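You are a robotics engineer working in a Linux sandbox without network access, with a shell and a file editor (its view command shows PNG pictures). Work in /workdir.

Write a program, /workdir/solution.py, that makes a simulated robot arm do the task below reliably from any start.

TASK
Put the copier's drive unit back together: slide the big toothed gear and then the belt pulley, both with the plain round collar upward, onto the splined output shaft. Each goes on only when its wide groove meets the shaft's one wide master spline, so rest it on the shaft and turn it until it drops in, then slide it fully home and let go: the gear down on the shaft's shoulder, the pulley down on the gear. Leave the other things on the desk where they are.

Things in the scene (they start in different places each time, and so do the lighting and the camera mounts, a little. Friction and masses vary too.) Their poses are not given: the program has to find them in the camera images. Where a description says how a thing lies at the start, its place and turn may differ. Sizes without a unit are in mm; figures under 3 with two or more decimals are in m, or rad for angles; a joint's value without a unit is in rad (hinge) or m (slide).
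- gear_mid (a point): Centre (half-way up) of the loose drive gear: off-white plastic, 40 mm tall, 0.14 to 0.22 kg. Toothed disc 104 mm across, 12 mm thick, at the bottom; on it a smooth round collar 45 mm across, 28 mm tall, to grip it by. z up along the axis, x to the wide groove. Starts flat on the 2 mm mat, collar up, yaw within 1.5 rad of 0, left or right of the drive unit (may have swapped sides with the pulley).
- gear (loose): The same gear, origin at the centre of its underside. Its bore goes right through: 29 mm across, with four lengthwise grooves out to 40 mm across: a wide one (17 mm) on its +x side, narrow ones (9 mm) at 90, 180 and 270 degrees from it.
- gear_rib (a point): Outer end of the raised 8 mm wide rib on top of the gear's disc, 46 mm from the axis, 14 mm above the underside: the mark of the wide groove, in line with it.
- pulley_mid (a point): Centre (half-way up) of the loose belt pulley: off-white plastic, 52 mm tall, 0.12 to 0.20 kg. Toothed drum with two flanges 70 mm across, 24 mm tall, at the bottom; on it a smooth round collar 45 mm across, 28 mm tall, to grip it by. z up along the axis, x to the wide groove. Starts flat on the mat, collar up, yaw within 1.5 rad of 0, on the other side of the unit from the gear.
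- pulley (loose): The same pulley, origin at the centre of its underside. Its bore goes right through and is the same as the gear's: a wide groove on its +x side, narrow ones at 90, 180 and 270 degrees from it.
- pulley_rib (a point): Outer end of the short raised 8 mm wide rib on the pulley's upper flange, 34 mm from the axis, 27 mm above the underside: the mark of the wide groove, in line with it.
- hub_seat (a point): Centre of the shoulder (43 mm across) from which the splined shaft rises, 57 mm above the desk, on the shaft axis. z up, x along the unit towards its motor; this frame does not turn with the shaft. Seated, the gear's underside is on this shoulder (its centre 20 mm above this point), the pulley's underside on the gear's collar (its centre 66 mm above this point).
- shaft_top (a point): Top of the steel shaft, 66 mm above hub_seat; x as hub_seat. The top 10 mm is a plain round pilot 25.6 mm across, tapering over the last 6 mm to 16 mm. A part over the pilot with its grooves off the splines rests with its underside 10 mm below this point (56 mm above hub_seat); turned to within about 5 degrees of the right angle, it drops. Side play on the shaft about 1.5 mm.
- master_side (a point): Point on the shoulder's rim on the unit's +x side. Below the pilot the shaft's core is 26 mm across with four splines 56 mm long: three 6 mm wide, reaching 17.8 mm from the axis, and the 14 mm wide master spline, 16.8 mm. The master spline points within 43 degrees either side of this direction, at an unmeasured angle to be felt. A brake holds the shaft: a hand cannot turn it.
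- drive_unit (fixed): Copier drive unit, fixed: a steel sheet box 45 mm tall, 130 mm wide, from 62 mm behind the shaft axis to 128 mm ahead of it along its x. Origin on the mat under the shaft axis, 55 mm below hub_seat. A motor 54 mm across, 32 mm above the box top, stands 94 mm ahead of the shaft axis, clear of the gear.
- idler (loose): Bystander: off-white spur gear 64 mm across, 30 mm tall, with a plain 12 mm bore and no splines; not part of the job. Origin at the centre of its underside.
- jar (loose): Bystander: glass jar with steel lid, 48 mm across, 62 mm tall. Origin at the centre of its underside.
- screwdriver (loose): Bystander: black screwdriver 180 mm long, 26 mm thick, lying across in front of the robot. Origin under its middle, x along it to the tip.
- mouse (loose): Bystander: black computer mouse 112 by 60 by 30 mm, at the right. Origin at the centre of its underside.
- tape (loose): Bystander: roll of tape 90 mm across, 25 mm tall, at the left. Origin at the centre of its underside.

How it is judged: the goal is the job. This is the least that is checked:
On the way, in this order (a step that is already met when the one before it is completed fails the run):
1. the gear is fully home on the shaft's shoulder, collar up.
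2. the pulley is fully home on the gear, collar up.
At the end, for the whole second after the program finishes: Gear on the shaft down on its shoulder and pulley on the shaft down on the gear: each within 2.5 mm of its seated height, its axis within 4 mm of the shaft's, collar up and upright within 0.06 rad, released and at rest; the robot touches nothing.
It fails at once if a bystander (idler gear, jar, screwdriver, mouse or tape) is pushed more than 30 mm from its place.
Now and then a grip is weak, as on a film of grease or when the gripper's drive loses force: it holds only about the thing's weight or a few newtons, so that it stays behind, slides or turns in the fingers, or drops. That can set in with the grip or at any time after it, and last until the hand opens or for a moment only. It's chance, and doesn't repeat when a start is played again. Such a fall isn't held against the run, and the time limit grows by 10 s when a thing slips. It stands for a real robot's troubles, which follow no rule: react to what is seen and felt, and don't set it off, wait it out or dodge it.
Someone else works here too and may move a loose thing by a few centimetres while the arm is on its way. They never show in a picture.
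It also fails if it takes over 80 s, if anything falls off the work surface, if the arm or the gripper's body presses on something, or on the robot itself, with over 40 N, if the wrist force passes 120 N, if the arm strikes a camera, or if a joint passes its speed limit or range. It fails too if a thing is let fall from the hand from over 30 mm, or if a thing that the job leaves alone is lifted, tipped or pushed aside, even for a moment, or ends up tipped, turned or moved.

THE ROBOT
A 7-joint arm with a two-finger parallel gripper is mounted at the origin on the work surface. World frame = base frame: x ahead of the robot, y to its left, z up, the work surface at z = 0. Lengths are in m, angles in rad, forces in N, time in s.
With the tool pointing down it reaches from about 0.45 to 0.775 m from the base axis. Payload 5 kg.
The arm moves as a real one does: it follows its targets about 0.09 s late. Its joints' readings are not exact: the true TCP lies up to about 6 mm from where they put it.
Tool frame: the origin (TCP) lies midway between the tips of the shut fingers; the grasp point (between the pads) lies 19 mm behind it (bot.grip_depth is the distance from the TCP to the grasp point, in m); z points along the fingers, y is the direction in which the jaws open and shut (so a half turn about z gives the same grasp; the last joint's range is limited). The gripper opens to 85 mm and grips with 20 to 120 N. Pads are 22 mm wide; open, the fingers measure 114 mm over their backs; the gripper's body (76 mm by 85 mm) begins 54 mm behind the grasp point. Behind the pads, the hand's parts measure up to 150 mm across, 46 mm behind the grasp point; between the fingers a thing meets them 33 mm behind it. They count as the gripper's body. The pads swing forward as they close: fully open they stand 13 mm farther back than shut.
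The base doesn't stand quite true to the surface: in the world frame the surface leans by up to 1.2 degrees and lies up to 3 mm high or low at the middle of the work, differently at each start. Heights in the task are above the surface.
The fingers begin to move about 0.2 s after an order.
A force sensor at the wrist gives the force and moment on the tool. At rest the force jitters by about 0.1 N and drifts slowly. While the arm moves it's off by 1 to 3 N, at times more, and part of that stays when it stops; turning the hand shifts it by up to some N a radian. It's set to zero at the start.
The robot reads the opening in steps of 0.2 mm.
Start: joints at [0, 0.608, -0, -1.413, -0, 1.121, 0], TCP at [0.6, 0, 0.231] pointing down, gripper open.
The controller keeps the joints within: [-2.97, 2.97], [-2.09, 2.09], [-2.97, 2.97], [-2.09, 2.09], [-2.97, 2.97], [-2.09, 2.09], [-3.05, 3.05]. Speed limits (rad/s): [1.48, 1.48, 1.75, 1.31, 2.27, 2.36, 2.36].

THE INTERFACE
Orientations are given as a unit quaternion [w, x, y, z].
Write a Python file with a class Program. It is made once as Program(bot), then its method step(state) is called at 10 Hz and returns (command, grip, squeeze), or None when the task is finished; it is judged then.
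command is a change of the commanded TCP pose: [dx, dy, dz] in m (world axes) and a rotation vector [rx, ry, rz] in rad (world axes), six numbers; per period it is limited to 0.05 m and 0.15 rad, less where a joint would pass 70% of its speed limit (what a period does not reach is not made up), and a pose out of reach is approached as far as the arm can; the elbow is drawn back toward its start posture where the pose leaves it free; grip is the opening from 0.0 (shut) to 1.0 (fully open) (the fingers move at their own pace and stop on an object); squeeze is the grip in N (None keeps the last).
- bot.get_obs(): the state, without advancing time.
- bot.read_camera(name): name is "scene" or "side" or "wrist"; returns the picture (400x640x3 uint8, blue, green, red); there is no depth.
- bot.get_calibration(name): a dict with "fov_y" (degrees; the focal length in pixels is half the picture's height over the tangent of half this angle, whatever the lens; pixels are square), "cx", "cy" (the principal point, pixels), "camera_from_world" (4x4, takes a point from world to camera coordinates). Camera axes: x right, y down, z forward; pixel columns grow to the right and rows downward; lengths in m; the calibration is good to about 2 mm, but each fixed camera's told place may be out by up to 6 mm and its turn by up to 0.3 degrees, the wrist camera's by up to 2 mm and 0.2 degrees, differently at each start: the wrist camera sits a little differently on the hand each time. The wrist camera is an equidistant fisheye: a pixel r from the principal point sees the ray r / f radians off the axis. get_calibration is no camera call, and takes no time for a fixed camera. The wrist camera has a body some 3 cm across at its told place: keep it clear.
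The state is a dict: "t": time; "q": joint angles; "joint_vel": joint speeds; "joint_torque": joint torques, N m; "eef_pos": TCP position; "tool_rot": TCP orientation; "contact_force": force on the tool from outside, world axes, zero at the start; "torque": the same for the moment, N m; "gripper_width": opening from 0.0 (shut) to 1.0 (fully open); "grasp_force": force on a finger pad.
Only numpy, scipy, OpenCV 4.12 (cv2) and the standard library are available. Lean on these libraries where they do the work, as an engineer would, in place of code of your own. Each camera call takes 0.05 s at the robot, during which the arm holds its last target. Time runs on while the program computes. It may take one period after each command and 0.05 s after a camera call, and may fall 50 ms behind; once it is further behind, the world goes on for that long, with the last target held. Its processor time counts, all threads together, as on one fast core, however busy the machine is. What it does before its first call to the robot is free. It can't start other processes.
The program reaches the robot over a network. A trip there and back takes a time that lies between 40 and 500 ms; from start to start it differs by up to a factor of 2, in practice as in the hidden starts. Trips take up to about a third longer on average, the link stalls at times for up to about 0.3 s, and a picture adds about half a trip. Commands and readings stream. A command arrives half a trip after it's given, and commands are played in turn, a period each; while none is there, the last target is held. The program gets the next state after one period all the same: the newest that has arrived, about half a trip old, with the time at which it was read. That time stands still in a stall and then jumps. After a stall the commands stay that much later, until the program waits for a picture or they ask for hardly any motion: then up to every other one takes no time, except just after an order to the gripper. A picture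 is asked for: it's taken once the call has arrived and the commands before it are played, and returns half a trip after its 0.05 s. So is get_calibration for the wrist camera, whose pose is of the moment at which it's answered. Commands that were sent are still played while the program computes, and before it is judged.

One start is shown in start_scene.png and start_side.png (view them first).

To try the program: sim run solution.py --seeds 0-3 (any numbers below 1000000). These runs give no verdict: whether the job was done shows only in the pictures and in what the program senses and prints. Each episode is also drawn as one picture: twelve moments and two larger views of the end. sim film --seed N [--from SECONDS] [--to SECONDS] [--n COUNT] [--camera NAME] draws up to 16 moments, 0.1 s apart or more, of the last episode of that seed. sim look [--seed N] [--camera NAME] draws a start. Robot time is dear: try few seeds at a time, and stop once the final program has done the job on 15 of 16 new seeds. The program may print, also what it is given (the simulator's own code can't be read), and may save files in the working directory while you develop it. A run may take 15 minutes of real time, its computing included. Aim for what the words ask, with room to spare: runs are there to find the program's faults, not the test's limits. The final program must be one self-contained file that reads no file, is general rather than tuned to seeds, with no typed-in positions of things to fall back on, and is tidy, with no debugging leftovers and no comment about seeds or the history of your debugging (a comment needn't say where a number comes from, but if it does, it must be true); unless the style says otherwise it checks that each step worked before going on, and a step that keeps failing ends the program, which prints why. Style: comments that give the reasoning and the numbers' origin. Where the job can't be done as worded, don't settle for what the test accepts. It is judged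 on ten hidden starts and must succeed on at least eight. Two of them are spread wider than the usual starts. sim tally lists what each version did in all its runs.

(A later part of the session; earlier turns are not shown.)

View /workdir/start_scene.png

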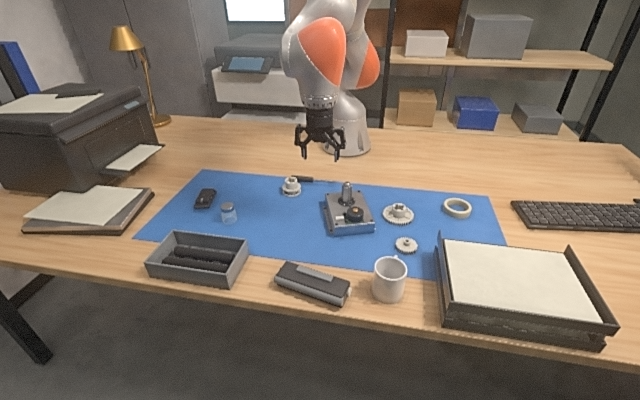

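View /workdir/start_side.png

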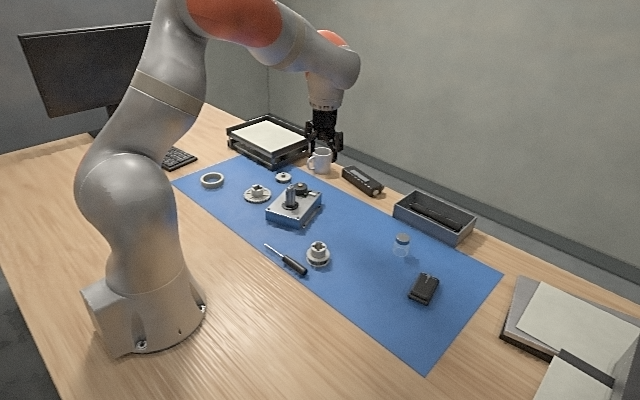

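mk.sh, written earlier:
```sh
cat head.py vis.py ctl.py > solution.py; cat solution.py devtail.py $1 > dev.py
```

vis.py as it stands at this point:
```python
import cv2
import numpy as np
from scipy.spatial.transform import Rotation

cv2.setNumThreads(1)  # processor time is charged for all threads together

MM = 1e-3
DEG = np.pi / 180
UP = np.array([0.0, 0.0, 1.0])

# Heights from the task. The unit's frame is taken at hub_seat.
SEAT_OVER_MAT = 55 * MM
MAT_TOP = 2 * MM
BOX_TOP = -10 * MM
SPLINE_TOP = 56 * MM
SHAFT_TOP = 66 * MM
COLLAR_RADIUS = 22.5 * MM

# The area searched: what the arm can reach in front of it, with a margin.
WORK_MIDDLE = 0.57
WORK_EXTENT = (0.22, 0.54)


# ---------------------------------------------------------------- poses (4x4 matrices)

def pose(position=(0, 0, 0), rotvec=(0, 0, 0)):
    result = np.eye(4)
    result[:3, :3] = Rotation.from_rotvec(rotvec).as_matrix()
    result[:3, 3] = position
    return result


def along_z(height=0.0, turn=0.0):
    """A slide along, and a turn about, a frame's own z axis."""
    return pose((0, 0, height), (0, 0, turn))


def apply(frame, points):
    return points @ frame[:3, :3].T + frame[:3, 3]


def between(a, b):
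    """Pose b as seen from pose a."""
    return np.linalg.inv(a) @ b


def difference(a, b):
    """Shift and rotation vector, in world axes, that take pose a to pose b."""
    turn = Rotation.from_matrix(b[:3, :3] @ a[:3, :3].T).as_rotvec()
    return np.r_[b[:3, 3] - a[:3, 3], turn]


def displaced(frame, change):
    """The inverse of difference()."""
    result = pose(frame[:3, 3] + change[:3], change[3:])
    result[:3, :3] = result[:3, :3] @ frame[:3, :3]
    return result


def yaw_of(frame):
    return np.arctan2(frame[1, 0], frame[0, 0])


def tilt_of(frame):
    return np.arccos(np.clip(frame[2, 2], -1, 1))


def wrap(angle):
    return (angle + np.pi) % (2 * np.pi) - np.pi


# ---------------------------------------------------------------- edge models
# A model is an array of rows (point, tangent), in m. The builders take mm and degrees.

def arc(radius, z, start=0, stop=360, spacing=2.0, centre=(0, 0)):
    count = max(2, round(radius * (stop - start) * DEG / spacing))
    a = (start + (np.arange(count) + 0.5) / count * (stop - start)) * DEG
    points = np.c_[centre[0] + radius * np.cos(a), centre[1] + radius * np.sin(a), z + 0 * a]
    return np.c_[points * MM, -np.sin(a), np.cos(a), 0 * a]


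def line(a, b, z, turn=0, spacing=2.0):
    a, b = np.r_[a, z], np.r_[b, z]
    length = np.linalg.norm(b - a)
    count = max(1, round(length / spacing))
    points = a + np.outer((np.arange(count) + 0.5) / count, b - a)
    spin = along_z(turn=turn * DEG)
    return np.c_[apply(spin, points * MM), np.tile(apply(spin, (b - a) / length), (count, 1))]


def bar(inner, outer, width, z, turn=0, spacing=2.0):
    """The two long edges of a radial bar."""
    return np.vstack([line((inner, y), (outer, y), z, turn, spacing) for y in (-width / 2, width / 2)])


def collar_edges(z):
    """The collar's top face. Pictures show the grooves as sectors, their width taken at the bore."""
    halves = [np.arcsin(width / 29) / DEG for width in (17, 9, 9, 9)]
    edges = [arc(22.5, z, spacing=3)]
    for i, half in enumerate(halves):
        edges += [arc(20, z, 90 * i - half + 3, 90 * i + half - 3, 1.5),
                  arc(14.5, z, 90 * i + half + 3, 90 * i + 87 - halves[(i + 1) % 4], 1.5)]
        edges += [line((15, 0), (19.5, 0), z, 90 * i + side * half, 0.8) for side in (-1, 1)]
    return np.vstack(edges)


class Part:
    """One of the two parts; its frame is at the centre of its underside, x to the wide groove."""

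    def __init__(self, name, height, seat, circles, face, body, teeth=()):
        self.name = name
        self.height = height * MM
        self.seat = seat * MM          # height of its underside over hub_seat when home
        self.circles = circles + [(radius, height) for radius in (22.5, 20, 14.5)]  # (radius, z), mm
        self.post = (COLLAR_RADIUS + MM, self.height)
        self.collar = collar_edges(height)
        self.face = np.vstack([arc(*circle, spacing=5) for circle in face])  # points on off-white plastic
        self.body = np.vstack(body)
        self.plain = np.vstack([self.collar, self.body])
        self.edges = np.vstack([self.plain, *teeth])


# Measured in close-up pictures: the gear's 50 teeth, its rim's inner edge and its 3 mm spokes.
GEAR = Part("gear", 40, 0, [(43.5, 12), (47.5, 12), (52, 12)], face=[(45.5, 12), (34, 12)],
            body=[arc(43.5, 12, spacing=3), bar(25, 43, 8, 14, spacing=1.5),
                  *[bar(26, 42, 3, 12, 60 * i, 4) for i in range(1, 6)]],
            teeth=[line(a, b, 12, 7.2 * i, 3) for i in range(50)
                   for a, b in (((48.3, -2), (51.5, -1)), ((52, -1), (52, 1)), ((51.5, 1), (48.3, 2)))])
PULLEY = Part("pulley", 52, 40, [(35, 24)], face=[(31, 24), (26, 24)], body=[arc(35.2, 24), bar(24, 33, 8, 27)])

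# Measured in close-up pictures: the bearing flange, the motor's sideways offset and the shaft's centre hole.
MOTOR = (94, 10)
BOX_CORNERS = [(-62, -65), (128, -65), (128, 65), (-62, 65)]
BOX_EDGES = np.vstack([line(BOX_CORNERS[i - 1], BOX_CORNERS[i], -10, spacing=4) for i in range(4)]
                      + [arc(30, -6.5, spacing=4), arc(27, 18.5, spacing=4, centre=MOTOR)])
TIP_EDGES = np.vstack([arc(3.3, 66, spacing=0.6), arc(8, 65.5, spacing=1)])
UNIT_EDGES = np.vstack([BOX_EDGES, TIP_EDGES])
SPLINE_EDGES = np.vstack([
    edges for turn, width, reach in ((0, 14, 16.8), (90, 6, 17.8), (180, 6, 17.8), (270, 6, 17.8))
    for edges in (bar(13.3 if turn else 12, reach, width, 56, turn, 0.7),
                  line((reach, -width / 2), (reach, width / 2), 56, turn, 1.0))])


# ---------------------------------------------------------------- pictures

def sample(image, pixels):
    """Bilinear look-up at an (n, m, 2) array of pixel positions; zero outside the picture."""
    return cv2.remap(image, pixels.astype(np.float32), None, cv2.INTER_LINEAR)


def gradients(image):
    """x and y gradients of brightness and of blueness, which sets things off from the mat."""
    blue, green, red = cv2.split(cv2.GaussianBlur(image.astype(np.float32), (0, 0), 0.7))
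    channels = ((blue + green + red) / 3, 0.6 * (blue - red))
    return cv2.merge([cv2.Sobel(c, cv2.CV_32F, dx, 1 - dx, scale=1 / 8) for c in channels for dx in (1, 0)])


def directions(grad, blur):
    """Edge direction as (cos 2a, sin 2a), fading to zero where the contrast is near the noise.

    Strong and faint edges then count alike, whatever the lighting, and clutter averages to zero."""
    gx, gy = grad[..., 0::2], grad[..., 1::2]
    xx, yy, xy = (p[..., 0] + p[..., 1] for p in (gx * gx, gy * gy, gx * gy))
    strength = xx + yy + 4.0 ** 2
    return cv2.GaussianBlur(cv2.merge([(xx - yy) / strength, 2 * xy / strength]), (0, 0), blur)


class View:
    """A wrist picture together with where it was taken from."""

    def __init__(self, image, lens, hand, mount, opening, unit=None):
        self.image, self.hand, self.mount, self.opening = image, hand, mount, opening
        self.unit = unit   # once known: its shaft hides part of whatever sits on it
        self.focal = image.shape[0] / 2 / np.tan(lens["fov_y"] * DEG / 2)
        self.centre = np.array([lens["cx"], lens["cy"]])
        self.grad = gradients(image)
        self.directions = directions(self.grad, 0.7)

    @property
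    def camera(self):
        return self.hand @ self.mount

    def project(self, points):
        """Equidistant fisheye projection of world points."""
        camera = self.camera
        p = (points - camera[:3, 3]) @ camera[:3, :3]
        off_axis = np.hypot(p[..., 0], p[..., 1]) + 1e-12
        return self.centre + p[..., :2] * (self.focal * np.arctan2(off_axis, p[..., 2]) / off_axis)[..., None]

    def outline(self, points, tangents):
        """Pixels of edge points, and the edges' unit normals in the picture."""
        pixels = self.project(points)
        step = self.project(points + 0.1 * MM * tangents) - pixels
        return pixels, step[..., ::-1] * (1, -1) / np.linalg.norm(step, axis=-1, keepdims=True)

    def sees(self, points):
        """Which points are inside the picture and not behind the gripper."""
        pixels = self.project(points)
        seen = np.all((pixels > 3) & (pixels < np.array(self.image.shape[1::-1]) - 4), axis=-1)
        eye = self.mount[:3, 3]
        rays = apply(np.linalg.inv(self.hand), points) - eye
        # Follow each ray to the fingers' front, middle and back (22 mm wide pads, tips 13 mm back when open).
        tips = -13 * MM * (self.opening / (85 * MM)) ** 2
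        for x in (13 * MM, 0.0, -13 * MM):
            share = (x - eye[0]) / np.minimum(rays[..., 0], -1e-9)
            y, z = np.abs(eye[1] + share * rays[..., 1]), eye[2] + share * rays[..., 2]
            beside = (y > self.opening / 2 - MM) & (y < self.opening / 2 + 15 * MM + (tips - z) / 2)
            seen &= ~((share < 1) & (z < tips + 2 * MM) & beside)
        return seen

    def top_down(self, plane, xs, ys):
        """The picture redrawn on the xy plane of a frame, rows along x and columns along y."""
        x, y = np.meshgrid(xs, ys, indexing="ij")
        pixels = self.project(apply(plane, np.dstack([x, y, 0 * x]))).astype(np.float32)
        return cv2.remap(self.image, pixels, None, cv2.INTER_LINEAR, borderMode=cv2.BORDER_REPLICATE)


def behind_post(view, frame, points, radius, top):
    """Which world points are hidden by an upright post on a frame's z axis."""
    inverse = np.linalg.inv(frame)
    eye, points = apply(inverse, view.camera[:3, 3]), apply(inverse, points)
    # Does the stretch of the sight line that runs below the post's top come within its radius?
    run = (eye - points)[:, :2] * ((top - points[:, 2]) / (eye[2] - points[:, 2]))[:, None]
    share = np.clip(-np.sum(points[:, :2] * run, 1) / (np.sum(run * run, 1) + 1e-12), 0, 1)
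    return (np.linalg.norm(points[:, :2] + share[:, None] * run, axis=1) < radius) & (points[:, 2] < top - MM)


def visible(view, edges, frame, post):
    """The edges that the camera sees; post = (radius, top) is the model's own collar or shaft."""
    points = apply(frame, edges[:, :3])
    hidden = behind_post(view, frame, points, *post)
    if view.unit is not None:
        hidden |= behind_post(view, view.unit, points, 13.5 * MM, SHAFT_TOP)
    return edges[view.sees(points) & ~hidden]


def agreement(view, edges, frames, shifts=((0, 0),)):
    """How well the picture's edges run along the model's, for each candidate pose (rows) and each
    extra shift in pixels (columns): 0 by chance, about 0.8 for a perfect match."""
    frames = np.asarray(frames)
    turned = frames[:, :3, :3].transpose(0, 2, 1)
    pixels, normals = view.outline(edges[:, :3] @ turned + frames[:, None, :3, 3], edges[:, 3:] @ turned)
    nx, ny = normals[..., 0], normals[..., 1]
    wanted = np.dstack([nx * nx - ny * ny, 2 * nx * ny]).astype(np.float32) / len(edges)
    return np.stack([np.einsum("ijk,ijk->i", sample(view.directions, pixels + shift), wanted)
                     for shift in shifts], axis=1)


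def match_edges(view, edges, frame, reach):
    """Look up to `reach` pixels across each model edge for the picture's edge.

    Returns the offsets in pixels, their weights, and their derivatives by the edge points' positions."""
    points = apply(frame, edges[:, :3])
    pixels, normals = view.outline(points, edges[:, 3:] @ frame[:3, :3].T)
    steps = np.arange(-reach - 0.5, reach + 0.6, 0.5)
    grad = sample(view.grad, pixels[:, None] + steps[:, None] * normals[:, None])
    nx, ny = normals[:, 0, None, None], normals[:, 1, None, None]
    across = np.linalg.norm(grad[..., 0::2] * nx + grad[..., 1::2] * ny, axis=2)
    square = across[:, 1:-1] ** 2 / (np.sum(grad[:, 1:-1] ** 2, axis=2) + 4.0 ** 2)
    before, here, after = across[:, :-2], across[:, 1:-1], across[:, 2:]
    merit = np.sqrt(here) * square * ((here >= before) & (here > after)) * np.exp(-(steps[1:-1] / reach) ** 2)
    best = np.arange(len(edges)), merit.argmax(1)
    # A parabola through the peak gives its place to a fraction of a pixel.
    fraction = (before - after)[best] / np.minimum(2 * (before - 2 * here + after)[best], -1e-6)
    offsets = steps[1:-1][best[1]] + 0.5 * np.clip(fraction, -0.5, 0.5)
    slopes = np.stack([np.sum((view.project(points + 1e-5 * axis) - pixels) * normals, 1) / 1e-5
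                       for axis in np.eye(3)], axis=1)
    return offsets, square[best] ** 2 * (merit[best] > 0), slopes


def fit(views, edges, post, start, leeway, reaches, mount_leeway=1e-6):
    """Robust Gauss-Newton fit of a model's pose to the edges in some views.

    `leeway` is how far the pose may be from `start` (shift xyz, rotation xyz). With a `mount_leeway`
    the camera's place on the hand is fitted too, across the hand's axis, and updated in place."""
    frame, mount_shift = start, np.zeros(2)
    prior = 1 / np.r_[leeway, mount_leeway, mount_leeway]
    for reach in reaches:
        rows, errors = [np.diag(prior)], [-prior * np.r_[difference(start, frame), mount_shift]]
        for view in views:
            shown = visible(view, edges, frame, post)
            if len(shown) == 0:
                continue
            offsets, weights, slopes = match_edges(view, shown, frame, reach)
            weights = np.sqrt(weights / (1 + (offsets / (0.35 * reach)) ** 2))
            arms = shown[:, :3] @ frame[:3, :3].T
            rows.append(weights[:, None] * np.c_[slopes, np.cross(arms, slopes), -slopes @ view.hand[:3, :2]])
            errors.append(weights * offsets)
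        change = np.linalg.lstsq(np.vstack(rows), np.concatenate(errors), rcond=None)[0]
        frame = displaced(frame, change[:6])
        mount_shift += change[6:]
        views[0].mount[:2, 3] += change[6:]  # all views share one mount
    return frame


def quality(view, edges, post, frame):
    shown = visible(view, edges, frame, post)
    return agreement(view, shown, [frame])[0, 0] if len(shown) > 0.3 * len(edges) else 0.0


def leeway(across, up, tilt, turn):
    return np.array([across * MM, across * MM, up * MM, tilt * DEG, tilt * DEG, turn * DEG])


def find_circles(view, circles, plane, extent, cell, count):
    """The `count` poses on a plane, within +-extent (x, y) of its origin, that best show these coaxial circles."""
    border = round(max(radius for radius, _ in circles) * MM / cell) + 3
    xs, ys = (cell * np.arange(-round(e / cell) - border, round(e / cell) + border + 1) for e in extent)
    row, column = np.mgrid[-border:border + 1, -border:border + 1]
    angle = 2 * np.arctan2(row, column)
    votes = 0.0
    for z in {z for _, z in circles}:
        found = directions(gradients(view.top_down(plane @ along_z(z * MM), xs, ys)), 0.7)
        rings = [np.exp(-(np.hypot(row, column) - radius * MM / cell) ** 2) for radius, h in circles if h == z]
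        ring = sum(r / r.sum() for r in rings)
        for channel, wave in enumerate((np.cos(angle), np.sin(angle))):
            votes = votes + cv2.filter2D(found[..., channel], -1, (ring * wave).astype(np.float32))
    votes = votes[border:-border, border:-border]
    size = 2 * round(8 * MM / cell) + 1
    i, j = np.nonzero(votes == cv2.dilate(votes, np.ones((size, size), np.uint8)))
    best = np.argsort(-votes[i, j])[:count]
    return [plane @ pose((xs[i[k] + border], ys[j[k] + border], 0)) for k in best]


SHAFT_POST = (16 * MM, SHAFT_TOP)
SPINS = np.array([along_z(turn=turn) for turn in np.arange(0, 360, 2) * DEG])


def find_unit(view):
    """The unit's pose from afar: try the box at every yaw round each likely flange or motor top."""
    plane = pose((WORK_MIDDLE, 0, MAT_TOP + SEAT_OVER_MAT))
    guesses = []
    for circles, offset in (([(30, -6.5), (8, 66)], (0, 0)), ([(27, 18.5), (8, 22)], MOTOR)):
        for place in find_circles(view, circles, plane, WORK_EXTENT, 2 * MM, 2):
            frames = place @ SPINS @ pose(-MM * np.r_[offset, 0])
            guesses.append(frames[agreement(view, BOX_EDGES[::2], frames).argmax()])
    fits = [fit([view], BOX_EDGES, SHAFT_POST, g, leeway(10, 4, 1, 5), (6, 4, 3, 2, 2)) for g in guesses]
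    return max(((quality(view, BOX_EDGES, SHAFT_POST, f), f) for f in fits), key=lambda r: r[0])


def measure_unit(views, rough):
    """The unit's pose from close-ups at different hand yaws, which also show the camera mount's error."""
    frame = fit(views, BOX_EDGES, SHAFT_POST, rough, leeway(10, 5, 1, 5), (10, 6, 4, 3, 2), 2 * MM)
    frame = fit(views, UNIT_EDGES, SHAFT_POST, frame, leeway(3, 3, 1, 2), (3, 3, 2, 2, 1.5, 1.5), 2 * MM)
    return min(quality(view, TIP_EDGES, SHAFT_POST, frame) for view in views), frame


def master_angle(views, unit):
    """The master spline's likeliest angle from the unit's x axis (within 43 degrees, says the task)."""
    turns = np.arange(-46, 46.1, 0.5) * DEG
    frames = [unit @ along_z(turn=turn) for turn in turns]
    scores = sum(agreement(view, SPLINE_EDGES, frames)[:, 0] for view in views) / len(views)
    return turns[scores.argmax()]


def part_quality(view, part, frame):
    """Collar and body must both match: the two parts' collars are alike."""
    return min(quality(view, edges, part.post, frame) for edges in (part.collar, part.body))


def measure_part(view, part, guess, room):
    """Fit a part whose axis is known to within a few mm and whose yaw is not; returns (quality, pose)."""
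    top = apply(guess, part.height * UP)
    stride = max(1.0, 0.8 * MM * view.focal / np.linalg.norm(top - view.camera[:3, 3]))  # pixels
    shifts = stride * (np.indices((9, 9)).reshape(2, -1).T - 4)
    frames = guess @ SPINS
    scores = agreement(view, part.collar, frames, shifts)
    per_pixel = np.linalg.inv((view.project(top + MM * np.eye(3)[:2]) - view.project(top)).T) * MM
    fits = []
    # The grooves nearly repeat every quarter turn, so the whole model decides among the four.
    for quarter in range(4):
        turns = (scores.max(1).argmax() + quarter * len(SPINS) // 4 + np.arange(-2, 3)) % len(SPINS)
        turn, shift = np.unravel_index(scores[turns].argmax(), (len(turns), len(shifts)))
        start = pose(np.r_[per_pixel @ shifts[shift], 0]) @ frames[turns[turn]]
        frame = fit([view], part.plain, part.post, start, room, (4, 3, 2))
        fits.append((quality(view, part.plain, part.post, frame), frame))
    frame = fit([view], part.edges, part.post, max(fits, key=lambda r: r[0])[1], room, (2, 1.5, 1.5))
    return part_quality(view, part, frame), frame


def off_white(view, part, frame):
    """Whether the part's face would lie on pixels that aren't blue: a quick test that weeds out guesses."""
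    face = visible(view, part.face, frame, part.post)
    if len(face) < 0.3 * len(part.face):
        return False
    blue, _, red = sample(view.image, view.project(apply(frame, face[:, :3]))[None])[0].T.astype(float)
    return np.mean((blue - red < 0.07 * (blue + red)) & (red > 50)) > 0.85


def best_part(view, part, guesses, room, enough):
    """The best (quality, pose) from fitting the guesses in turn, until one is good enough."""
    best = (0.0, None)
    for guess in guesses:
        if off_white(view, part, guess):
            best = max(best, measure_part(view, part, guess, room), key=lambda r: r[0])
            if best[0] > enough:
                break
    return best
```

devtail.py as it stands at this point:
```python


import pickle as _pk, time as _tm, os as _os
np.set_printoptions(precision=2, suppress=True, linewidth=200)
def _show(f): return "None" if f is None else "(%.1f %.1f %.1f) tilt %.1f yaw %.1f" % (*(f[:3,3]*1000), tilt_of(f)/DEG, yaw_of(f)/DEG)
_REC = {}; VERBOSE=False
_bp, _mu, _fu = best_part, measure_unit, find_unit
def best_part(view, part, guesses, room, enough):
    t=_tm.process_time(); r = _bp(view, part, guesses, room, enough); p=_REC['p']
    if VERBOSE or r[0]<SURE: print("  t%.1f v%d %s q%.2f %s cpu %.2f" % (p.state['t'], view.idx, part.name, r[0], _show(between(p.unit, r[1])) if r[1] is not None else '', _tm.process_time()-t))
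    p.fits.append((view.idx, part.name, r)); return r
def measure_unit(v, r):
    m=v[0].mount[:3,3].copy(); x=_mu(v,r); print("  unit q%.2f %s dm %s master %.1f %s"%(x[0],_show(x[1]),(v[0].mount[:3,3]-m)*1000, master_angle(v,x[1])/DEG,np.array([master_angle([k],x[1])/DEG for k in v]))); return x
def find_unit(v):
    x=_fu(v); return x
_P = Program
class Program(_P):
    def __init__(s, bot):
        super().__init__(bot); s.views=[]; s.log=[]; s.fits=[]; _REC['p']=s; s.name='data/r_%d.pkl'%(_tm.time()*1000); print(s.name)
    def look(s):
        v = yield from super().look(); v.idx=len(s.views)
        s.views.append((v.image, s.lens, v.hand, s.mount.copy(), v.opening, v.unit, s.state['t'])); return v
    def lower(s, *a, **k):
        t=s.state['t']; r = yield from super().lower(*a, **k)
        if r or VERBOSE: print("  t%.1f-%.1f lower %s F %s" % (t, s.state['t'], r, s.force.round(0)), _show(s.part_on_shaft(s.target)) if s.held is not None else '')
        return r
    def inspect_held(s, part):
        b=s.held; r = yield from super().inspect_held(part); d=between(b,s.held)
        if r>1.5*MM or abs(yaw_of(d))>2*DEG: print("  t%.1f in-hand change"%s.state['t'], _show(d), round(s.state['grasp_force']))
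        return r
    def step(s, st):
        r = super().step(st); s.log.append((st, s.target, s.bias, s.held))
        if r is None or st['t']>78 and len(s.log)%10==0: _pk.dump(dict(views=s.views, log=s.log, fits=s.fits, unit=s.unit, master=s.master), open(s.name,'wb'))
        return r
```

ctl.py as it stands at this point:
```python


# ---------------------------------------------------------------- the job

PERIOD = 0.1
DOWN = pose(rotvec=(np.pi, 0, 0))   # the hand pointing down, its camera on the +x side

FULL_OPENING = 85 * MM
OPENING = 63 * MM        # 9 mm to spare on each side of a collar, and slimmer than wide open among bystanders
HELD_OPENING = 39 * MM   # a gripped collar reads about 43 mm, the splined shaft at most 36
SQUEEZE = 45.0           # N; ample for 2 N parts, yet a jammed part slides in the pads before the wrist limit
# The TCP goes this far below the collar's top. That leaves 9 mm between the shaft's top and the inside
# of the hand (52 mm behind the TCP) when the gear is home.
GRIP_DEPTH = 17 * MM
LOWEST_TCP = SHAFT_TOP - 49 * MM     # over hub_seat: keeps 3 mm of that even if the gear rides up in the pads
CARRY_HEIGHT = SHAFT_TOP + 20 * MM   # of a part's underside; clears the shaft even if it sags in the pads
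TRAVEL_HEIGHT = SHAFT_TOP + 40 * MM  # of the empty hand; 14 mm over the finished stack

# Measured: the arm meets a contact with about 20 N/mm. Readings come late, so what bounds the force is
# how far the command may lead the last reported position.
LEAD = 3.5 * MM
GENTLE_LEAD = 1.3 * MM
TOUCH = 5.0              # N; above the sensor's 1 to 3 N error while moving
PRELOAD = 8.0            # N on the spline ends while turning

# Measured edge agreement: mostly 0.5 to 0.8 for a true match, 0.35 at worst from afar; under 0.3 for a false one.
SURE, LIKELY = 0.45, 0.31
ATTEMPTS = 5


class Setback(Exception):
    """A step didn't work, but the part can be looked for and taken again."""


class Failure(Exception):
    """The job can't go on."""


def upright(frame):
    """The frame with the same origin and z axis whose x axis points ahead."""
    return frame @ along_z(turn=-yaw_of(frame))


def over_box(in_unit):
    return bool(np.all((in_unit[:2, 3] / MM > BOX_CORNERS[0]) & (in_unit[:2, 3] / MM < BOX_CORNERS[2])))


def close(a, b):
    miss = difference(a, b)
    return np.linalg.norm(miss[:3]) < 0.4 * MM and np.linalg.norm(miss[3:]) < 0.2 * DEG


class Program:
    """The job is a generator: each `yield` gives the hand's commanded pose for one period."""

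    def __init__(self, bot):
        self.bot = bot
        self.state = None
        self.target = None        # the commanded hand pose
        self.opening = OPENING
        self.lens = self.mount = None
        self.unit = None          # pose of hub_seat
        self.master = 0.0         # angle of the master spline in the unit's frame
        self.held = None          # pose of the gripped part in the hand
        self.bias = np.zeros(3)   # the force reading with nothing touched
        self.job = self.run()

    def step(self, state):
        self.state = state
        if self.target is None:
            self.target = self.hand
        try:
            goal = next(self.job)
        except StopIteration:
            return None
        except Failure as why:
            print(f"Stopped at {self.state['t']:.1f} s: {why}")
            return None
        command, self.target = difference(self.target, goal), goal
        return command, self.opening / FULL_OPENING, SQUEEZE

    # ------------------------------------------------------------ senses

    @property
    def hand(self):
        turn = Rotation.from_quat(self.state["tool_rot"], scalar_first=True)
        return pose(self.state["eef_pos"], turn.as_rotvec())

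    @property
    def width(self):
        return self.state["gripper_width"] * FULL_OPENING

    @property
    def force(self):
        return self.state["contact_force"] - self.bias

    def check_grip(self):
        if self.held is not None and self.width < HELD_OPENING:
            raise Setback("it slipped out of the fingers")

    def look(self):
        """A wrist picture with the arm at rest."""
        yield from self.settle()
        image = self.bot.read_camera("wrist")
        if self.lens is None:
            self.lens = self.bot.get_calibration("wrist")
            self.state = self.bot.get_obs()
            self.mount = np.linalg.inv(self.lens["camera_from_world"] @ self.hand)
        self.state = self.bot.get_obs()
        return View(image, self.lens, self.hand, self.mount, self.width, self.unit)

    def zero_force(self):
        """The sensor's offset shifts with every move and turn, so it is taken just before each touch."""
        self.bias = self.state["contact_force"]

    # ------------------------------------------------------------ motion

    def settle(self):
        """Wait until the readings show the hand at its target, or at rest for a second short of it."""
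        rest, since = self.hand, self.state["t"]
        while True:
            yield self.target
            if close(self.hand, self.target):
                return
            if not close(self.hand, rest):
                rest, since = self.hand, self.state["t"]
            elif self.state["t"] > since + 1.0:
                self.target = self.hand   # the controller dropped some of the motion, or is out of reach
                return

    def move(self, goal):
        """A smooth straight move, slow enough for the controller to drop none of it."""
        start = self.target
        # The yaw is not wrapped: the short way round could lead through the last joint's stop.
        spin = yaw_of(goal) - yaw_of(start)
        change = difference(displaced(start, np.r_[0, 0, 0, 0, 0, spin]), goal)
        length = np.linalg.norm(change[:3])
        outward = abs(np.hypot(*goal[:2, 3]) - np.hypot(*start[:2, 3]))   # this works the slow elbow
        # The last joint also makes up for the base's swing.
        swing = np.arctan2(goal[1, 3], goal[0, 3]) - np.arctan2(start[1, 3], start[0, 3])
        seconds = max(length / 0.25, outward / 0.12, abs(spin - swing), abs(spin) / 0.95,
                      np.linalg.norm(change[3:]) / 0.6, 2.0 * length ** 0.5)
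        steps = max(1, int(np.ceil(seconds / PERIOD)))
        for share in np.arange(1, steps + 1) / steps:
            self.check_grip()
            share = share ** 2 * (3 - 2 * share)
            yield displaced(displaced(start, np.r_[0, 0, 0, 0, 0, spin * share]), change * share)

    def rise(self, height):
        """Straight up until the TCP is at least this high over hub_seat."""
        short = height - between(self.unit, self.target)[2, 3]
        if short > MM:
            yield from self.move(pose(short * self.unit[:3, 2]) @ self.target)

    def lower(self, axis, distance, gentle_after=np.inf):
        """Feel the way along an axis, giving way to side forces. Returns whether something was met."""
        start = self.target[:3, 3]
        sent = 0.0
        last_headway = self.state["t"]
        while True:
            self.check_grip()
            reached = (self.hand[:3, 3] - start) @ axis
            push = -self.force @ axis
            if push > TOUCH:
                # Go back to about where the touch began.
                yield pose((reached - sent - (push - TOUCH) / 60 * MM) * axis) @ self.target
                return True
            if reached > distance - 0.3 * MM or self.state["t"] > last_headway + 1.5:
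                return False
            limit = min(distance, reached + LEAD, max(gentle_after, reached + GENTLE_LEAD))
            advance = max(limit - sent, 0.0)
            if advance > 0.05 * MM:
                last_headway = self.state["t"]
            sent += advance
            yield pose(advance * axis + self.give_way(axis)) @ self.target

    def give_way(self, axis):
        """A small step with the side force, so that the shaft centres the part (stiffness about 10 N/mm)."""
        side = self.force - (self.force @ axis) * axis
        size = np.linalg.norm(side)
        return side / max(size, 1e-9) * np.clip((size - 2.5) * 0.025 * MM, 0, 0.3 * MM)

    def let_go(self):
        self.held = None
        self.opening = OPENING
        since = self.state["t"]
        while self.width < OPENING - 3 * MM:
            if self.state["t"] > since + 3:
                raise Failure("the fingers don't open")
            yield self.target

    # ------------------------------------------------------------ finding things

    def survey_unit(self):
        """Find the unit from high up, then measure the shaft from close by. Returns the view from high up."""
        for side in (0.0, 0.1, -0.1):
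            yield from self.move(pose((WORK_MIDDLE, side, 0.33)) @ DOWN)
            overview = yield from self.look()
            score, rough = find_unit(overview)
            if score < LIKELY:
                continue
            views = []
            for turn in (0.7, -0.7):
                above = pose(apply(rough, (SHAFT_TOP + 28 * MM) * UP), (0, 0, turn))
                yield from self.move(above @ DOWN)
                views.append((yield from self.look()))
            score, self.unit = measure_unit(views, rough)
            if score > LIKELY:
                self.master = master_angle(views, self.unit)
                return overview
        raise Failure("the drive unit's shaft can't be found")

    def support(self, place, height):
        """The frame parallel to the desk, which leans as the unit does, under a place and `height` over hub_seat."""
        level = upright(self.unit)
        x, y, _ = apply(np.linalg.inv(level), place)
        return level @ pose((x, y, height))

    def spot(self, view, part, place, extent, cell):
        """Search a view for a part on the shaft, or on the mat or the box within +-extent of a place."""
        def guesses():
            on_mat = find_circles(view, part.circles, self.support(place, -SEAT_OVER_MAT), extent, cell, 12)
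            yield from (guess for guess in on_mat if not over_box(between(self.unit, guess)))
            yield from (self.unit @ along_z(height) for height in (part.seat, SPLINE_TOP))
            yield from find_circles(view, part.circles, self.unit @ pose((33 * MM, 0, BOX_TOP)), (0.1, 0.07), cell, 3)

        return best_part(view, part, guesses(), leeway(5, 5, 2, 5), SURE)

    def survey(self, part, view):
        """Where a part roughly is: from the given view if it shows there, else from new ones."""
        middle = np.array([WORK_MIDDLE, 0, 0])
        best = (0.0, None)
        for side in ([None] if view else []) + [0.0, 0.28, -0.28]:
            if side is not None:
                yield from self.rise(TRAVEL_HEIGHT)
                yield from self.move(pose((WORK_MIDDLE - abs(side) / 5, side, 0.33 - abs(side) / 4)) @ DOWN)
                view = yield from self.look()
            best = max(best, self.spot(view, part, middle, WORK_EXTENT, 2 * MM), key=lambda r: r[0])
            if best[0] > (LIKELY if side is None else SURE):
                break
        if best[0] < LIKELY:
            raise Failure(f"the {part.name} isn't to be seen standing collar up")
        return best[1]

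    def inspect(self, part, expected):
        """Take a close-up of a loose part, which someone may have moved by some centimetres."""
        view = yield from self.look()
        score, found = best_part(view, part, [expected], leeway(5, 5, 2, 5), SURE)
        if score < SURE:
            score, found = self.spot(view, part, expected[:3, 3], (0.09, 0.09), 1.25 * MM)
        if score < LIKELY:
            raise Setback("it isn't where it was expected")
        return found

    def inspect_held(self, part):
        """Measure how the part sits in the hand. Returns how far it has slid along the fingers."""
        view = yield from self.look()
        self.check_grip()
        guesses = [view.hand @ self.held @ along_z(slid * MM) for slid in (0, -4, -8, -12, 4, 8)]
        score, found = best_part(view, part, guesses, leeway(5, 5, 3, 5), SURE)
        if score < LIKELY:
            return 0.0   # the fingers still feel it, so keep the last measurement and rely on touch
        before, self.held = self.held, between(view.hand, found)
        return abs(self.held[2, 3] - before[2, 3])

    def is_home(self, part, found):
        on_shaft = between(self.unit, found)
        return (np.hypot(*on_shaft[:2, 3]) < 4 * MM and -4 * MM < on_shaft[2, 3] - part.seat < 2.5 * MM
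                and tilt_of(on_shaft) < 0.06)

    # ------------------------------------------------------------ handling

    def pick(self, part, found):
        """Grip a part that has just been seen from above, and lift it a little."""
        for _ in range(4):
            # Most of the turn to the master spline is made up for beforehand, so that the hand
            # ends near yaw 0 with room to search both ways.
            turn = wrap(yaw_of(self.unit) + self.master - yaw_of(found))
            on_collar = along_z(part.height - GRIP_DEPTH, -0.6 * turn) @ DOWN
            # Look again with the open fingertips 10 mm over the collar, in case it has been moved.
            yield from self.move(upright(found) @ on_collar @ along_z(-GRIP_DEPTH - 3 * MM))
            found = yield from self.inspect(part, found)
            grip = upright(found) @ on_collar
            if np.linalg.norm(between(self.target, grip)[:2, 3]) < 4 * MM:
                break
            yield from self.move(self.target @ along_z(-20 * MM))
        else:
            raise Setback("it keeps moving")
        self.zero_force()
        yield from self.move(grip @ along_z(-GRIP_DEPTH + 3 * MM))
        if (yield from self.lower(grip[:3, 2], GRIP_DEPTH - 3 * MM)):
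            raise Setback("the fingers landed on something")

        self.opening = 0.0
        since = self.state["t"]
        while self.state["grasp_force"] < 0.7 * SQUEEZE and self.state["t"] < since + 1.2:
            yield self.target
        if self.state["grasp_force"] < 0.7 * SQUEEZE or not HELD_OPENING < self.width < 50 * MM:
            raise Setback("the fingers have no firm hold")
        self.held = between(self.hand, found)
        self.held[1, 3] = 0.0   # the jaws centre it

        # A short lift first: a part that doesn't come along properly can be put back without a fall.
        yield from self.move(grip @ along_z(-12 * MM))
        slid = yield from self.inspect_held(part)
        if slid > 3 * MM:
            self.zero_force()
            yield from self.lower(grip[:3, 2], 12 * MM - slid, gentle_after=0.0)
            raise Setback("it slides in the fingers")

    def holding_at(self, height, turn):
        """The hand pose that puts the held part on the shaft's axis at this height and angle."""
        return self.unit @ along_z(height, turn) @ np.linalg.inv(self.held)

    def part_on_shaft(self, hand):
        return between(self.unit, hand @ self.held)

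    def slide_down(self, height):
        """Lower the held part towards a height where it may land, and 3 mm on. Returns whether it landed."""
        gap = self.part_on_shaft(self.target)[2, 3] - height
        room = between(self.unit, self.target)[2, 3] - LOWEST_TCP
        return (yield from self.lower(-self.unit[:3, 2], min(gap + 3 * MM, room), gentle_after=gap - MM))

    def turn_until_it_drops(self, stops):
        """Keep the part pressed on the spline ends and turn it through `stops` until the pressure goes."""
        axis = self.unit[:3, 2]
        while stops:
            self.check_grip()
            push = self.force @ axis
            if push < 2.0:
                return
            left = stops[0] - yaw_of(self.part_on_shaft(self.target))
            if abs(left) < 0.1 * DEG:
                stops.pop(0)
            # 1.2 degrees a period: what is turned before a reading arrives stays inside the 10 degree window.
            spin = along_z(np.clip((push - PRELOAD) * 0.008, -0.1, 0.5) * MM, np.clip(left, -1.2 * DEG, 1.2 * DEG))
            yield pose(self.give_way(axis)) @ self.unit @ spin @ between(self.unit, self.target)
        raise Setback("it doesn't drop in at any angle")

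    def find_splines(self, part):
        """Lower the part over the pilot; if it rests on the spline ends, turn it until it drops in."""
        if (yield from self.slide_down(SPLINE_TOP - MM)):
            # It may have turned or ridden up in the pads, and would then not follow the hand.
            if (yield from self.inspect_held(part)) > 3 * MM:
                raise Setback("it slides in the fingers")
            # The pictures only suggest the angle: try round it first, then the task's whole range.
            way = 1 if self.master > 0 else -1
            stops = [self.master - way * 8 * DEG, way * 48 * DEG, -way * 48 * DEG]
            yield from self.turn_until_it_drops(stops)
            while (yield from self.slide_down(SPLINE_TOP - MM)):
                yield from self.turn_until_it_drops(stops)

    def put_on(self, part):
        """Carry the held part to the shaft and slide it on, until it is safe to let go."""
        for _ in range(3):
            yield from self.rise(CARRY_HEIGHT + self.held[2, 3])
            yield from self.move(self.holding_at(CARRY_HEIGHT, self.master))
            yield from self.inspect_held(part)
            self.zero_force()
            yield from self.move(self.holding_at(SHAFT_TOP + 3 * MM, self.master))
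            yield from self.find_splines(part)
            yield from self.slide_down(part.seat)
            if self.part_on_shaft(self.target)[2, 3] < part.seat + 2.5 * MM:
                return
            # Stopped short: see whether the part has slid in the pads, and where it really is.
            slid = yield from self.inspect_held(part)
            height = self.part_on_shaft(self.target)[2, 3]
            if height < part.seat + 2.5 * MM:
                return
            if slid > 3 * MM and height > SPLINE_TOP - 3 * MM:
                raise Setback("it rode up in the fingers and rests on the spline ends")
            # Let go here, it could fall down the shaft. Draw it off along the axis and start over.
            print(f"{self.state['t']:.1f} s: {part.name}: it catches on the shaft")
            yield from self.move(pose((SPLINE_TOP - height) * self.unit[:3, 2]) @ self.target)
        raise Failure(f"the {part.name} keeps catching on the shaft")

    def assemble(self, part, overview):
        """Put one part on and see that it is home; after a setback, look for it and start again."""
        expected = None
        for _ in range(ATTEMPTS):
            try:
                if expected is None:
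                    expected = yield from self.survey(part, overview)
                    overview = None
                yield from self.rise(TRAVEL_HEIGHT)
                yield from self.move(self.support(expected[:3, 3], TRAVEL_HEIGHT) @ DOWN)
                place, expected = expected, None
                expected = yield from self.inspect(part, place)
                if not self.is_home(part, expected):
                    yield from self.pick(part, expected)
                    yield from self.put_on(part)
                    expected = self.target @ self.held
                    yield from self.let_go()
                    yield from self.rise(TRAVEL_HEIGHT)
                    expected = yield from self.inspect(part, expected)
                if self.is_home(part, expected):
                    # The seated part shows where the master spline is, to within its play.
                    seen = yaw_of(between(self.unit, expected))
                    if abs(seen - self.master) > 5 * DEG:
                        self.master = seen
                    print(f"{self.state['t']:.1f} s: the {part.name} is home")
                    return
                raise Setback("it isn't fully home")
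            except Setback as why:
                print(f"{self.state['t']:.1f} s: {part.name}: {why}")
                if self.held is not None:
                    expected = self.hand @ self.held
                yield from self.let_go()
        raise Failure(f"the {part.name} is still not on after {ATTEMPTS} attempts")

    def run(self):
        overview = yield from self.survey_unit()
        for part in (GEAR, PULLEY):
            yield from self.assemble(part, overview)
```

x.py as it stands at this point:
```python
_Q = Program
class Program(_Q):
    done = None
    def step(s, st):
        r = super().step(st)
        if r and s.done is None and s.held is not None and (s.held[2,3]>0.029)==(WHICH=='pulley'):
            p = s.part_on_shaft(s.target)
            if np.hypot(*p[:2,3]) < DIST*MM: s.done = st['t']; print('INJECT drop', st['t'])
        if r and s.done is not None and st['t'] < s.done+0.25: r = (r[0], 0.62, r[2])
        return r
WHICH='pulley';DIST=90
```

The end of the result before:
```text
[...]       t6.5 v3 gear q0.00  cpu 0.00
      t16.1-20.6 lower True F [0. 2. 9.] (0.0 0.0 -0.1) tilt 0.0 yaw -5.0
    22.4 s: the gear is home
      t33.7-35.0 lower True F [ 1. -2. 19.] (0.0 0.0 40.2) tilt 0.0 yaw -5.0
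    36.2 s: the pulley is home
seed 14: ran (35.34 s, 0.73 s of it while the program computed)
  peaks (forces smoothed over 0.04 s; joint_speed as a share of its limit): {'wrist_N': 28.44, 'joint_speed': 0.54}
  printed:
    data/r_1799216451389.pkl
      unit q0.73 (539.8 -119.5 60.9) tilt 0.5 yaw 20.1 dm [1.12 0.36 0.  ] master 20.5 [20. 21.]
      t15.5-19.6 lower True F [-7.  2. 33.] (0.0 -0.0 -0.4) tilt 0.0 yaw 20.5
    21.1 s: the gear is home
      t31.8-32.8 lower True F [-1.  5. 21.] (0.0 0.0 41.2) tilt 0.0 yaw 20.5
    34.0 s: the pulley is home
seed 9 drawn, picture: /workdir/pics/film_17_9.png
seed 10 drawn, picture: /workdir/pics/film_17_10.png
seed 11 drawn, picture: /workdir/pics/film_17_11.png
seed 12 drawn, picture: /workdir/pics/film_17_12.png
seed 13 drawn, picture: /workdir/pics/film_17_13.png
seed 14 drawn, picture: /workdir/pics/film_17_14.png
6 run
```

```bash
cd /workdir; cat > head.py <<'E'
"""Put the copier's gear, and then its pulley, onto the splined output shaft.

Everything is measured with the wrist camera, by fitting 3D edge models to its pictures. The shaft and
the part in the hand are thus seen by the same camera from nearly the same place, and the errors of the
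joint readings (6 mm) and the lean of the desk drop out of the fit between them (1.5 mm of play).

1. From high up, find the unit and the two parts.
2. From two hand yaws, measure the shaft, the camera mount's error and the likely master spline angle.
3. For each part: look, grip the collar, check the grip, carry it over the shaft, measure it in the hand,
   and feel it down. If it rests on the spline ends, turn it until it drops. Let go only when it is down,
   and see that it is home. After a slip, look for it and start again.

A part that has fallen over or leans on something is not set upright: the program stops and says so.
"""
E
python3 - <<'E'
s=open('vis.py').read()
s=s.replace("BOX_TOP = -10 * MM\n","")
s=s.replace("mount_leeway=1e-6","mount_leeway=1e-9")
s=s.replace("return min(quality(view, TIP_EDGES, SHAFT_POST, frame) for view in views), frame","return np.mean([quality(view, TIP_EDGES, SHAFT_POST, frame) for view in views]), frame")
s=s.replace("# Measured in close-up pictures: the gear's 50 teeth, its rim's inner edge and its 3 mm spokes.","""# Sizes are the task's, or measured in close-up pictures: the gear's 50 teeth, its rim's inner edge and its
# 3 mm spokes. The pulley's bright flange shows 0.2 mm over size, which would put its height off by 1 mm.""")
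s=s.replace("# Measured in close-up pictures: the bearing flange, the motor's sideways offset and the shaft's centre hole.","# Likewise; measured are the bearing flange, the motor's top and sideways offset, and the shaft's centre hole.")
s=s.replace('''def quality(view, edges, post, frame):
''','''def quality(view, edges, post, frame):
    """The agreement of one pose; 0 if too little of the model shows to tell."""
''').replace('''def leeway(across, up, tilt, turn):
''','''def leeway(across, up, tilt, turn):
    """How far a fit may plausibly move from its start, in mm and degrees."""
''')
s=s.replace('''    `leeway` is how far the pose may be from `start` (shift xyz, rotation xyz). With a `mount_leeway`
    the camera's place on the hand is fitted too, across the hand's axis, and updated in place."""''','''    `room` is the pose's leeway from `start`; `reaches` is each round's search distance in pixels. With a
    `mount_leeway` the camera's place on the hand is fitted too, across the hand's axis, and updated in place."""''').replace("start, leeway, reaches","start, room, reaches").replace("np.r_[leeway, mount","np.r_[room, mount")
s=s.replace("def best_part(view, part, guesses, room, enough):","def best_part(view, part, guesses):").replace("measure_part(view, part, guess, room)","measure_part(view, part, guess)").replace("> enough","> SURE")
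s=s.replace('''    top = apply(guess, part.height * UP)
''','''    room = leeway(5, 5, 2.5, 5)
    top = apply(guess, part.height * UP)
''')
s=s.replace("    frames = guess @ SPINS\n","    # Try the grooves at every yaw, over a grid of +-3 mm.\n    frames = guess @ SPINS\n")
s=s.replace("SHAFT_POST = (16","""# Measured edge agreement: mostly 0.5 to 0.8 for a true match, down to 0.32 from afar; under 0.3 for a false one.
SURE, LIKELY = 0.45, 0.31

SHAFT_POST = (16""")
s=s.replace("# The area searched","# The area searched")
s=s.replace("def find_circles","# ---------------------------------------------------------------- finding and measuring things\n\ndef find_circles")
s=s.replace("def visible(","def visible(")
s=s.replace('''    """The unit's pose from afar: try''','''    """The unit's (quality, pose) from afar: try''').replace('''"""The unit's pose from close-ups at''','''"""The unit's (quality, pose) from close-ups at''')
s=s.replace("    return np.mean((blue - red","    # The mat is clearly blue even in glare; plastic in shade is still brighter than the fingers.\n    return np.mean((blue - red")
s=s.replace("self.post = (COLLAR_RADIUS + MM, self.height)","self.post = (COLLAR_RADIUS + MM, self.height)  # the collar, as a thing that hides edges")
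s=s.replace("self.plain = np.vstack([self.collar, self.body])","self.plain = np.vstack([self.collar, self.body])  # no teeth: a rough fit would lock on the wrong one")
open('vis.py','w').write(s)

s=open('ctl.py').read()
a=s.index("# Measured edge agreement");b=s.index("ATTEMPTS = 5");s=s[:a]+s[b:]
s=s.replace(", leeway(5, 5, 2, 5), SURE)",")").replace(", leeway(5, 5, 3, 5), SURE)",")")
a=s.index("    def spot");b=s.index("    def survey(")
s=s[:a]+'''    def spot(self, view, part, place, extent, cell):
        """Search a view for a part on the mat within +-extent of a place, or on the shaft."""
        on_mat = find_circles(view, part.circles, self.support(place, -SEAT_OVER_MAT), extent, cell, 12)
        on_mat = [guess for guess in on_mat if not over_box(between(self.unit, guess))]
        on_shaft = [self.unit @ along_z(height) for height in (part.seat, SPLINE_TOP)]
        return best_part(view, part, on_mat + on_shaft)

'''+s[b:]
a=s.index("    def survey(");b=s.index("    def inspect(")
s=s[:a]+'''    def survey(self, part, overview):
        """Where a part roughly is: from the overview if it shows there, else from new pictures."""
        middle = np.array([WORK_MIDDLE, 0, 0])
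        best = self.spot(overview, part, middle, WORK_EXTENT, 2 * MM) if overview else (0.0, None)
        if best[0] > LIKELY:
            return best[1]
        for viewpoint in VIEWPOINTS:
            yield from self.rise(TRAVEL_HEIGHT)
            yield from self.move(pose(viewpoint) @ DOWN)
            view = yield from self.look()
            best = max(best, self.spot(view, part, middle, WORK_EXTENT, 2 * MM), key=lambda r: r[0])
            if best[0] > SURE:
                break
        if best[0] < LIKELY:
            raise Failure(f"the {part.name} isn't to be seen standing collar up; it may have fallen over")
        return best[1]

'''+s[b:]
s=s.replace("""        for side in (0.0, 0.1, -0.1):
            yield from self.move(pose((WORK_MIDDLE, side, 0.33)) @ DOWN)
""","""        for viewpoint in VIEWPOINTS:
            yield from self.move(pose(viewpoint) @ DOWN)
""")
s=s.replace("            for turn in (0.7, -0.7):\n","            for turn in (0.7, -0.7):   # the mount's error turns with the hand; the shaft doesn't\n")
s=s.replace("\nFULL_OPENING =","""
# TCP positions for searching: one from which the camera sees the whole reach past the fingers, then each side.
VIEWPOINTS = [(WORK_MIDDLE, 0.0, 0.33), (0.52, 0.25, 0.28), (0.52, -0.25, 0.28)]

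FULL_OPENING =""")
s=s.replace("""        if self.state["grasp_force"] < 0.7 * SQUEEZE or not""","""        if not self.firm or not""").replace("""while self.state["grasp_force"] < 0.7 * SQUEEZE and""","while not self.firm and")
s=s.replace("    def check_grip","""    @property
    def firm(self):
        return self.state["grasp_force"] > 0.7 * SQUEEZE

    def check_grip""")
s=s.replace("""        if slid > 3 * MM:
            self.zero_force()""","""        if slid > 3 * MM or not self.firm:
            self.zero_force()""").replace('''gentle_after=0.0)
            raise Setback("it slides in the fingers")''','''gentle_after=0.0)
            raise Setback("the grip is weak")''')
s=s.replace('''        axis = self.unit[:3, 2]
        while stops:''','''        axis = self.unit[:3, 2]
        idle_torque = self.state["torque"] @ axis
        while stops:''')
s=s.replace('''                return
            left = stops[0] - yaw_of(self.part_on_shaft(self.target))
''','''                return
            twist = self.state["torque"] @ axis - idle_torque
            if abs(twist) > 0.3:   # N m, ten times the sliding friction: it is in, against a spline's flank
                back = along_z(turn=np.sign(twist) * 6 * DEG)
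                yield from self.move(self.unit @ back @ between(self.unit, self.target))
                yield from self.settle()
                return
            left = stops[0] - yaw_of(self.part_on_shaft(self.target))
''')
s=s.replace('''        """Lower the part over the pilot; if it rests on the spline ends, turn it until it drops in."""
''','''        """Lower the part over the pilot; if it rests on the spline ends, turn it until it drops in."""
        rest = SPLINE_TOP - MM   # in trials the touch came 1 to 1.5 mm below the nominal height
''').replace("self.slide_down(SPLINE_TOP - MM)","self.slide_down(rest)")
s=s.replace('''        """Feel the way along an axis, giving way to side forces. Returns whether something was met."""''','''        """Feel the way along an axis, giving way to side forces. Returns whether something was met.

        Beyond `gentle_after` a touch is expected, and the command leads the readings by less."""''')
s=s.replace('''        on_shaft = between(self.unit, found)
        return (np''','''        """The task's limits, but looser downwards: nothing sinks below its seat, and the gear reads 1.5 mm low."""
        on_shaft = between(self.unit, found)
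        return (np''')
s=s.replace('''        seconds = max(length''','''        # Mean speeds; the peak is 1.5 times as much, which keeps the joints under 70% of their limits.
        seconds = max(length''')
s=s.replace('''        yield from self.move(grip @ along_z(-GRIP_DEPTH + 3 * MM))
''','''        yield from self.move(grip @ along_z(-GRIP_DEPTH + 3 * MM))   # fingertips still 4 mm clear
''')
open('ctl.py','w').write(s)
s=open('devtail.py').read()
s=s.replace("guesses, room, enough","guesses");open('devtail.py','w').write(s)
E
cat > inj_drop2.py <<'E'
_Q = Program
class Program(_Q):
    done = {}
    def step(s, st):
        r = super().step(st)
        if r and s.held is not None:
            n='pulley' if s.held[2,3]>0.029 else 'gear'; p = s.part_on_shaft(s.hand)[:3,3]/MM
            if n not in s.done and WHEN[n](np.hypot(*p[:2]), p[2]): s.done[n] = st['t']; print('INJECT drop', n, st['t'], p)
        if r and any(st['t'] < t+0.15 for t in s.done.values()): r = (r[0], 0.58, r[2])
        return r
E
(cat inj_drop2.py; echo "WHEN=dict(gear=lambda r,z:r<3 and z<50, pulley=lambda r,z:r>50 and z>-25)") > x.py; sh mk.sh x.py; sim run dev.py --seeds 15
(cat inj_drop2.py inj_angle.py; echo "OFF=14;WHEN=dict(gear=lambda r,z:r<3 and z<75, pulley=lambda r,z:r<3)") > x.py; sh mk.sh x.py; sim run dev.py --seeds 16
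```

```text
seed 15: ran (47.66 s, 1.18 s of it while the program computed)
  peaks (forces smoothed over 0.04 s; joint_speed as a share of its limit): {'wrist_N': 29.36, 'joint_speed': 0.57}
  printed:
    data/r_1799216653479.pkl
      unit q0.72 (536.5 7.4 58.3) tilt 1.0 yaw -26.6 dm [0.59 2.45 0.  ] master 38.0 [38. 38.]
    INJECT drop gear 15.4667 [-0.11 -0.05 48.73]
    16.1 s: gear: it slipped out of the fingers
      t17.9 v7 gear q0.00  cpu 0.00
      t17.9 v7 gear q0.41 (-1.2 -1.2 -0.8) tilt 0.3 yaw 38.0 cpu 0.10
    17.9 s: the gear is home
      t23.2 in-hand change (0.5 -0.7 -11.0) tilt 0.4 yaw 5.8 11
    23.6 s: pulley: the grip is weak
    INJECT drop pulley 30.6833 [  -0.75 -181.77  -10.75]
    31.3 s: pulley: it slipped out of the fingers
      t33.3 v14 pulley q0.00  cpu 0.00
    46.2 s: the pulley is home
seed 15 drawn, picture: /workdir/pics/film_18_15.png
1 run
seed 16: ran (48.53 s, 2.08 s of it while the program computed)
  peaks (forces smoothed over 0.04 s; joint_speed as a share of its limit): {'wrist_N': 62.98, 'joint_speed': 0.57}; upsets: ['gear was moved 20 mm at 5.5 s']
  printed:
    data/r_1799216832718.pkl
      unit q0.79 (541.4 31.4 63.0) tilt 0.5 yaw -9.2 dm [1.58 0.75 0.  ] master 2.0 [2. 2.]
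      t6.6 v3 gear q0.00  cpu 0.00
    INJECT drop gear 15.375 [-0.1  -0.07 70.71]
      t15.3-16.1 lower True F [-10.  -5.  68.] (0.0 0.0 63.3) tilt 0.0 yaw 2.0
      t16.4 in-hand change (0.8 -0.4 -8.6) tilt 1.5 yaw -4.1 46
    16.4 s: gear: it slides in the fingers
      t22.6-24.2 lower True F [-3. -1. 25.] (-0.0 -0.0 54.8) tilt 0.0 yaw 2.0
      t27.4-31.6 lower True F [-7.  0. 36.] (-0.1 -0.0 -0.8) tilt 0.3 yaw 13.2
    33.1 s: the gear is home
      t33.1 v0 pulley q0.23 (-16.7 -277.3 -49.4) tilt 3.1 yaw -108.6 cpu 0.32
      t34.6 v14 pulley q0.16 (2.1 -3.7 35.2) tilt 2.5 yaw 135.6 cpu 0.23
    INJECT drop pulley 44.0083 [-2.05  1.54 85.92]
    44.9 s: pulley: it slipped out of the fingers
      t46.9 v20 pulley q0.06 (-1.6 -4.9 69.8) tilt 2.8 yaw -170.3 cpu 0.08
    46.9 s: the pulley is home
seed 16 drawn, picture: /workdir/pics/film_19_16.png
1 run
```

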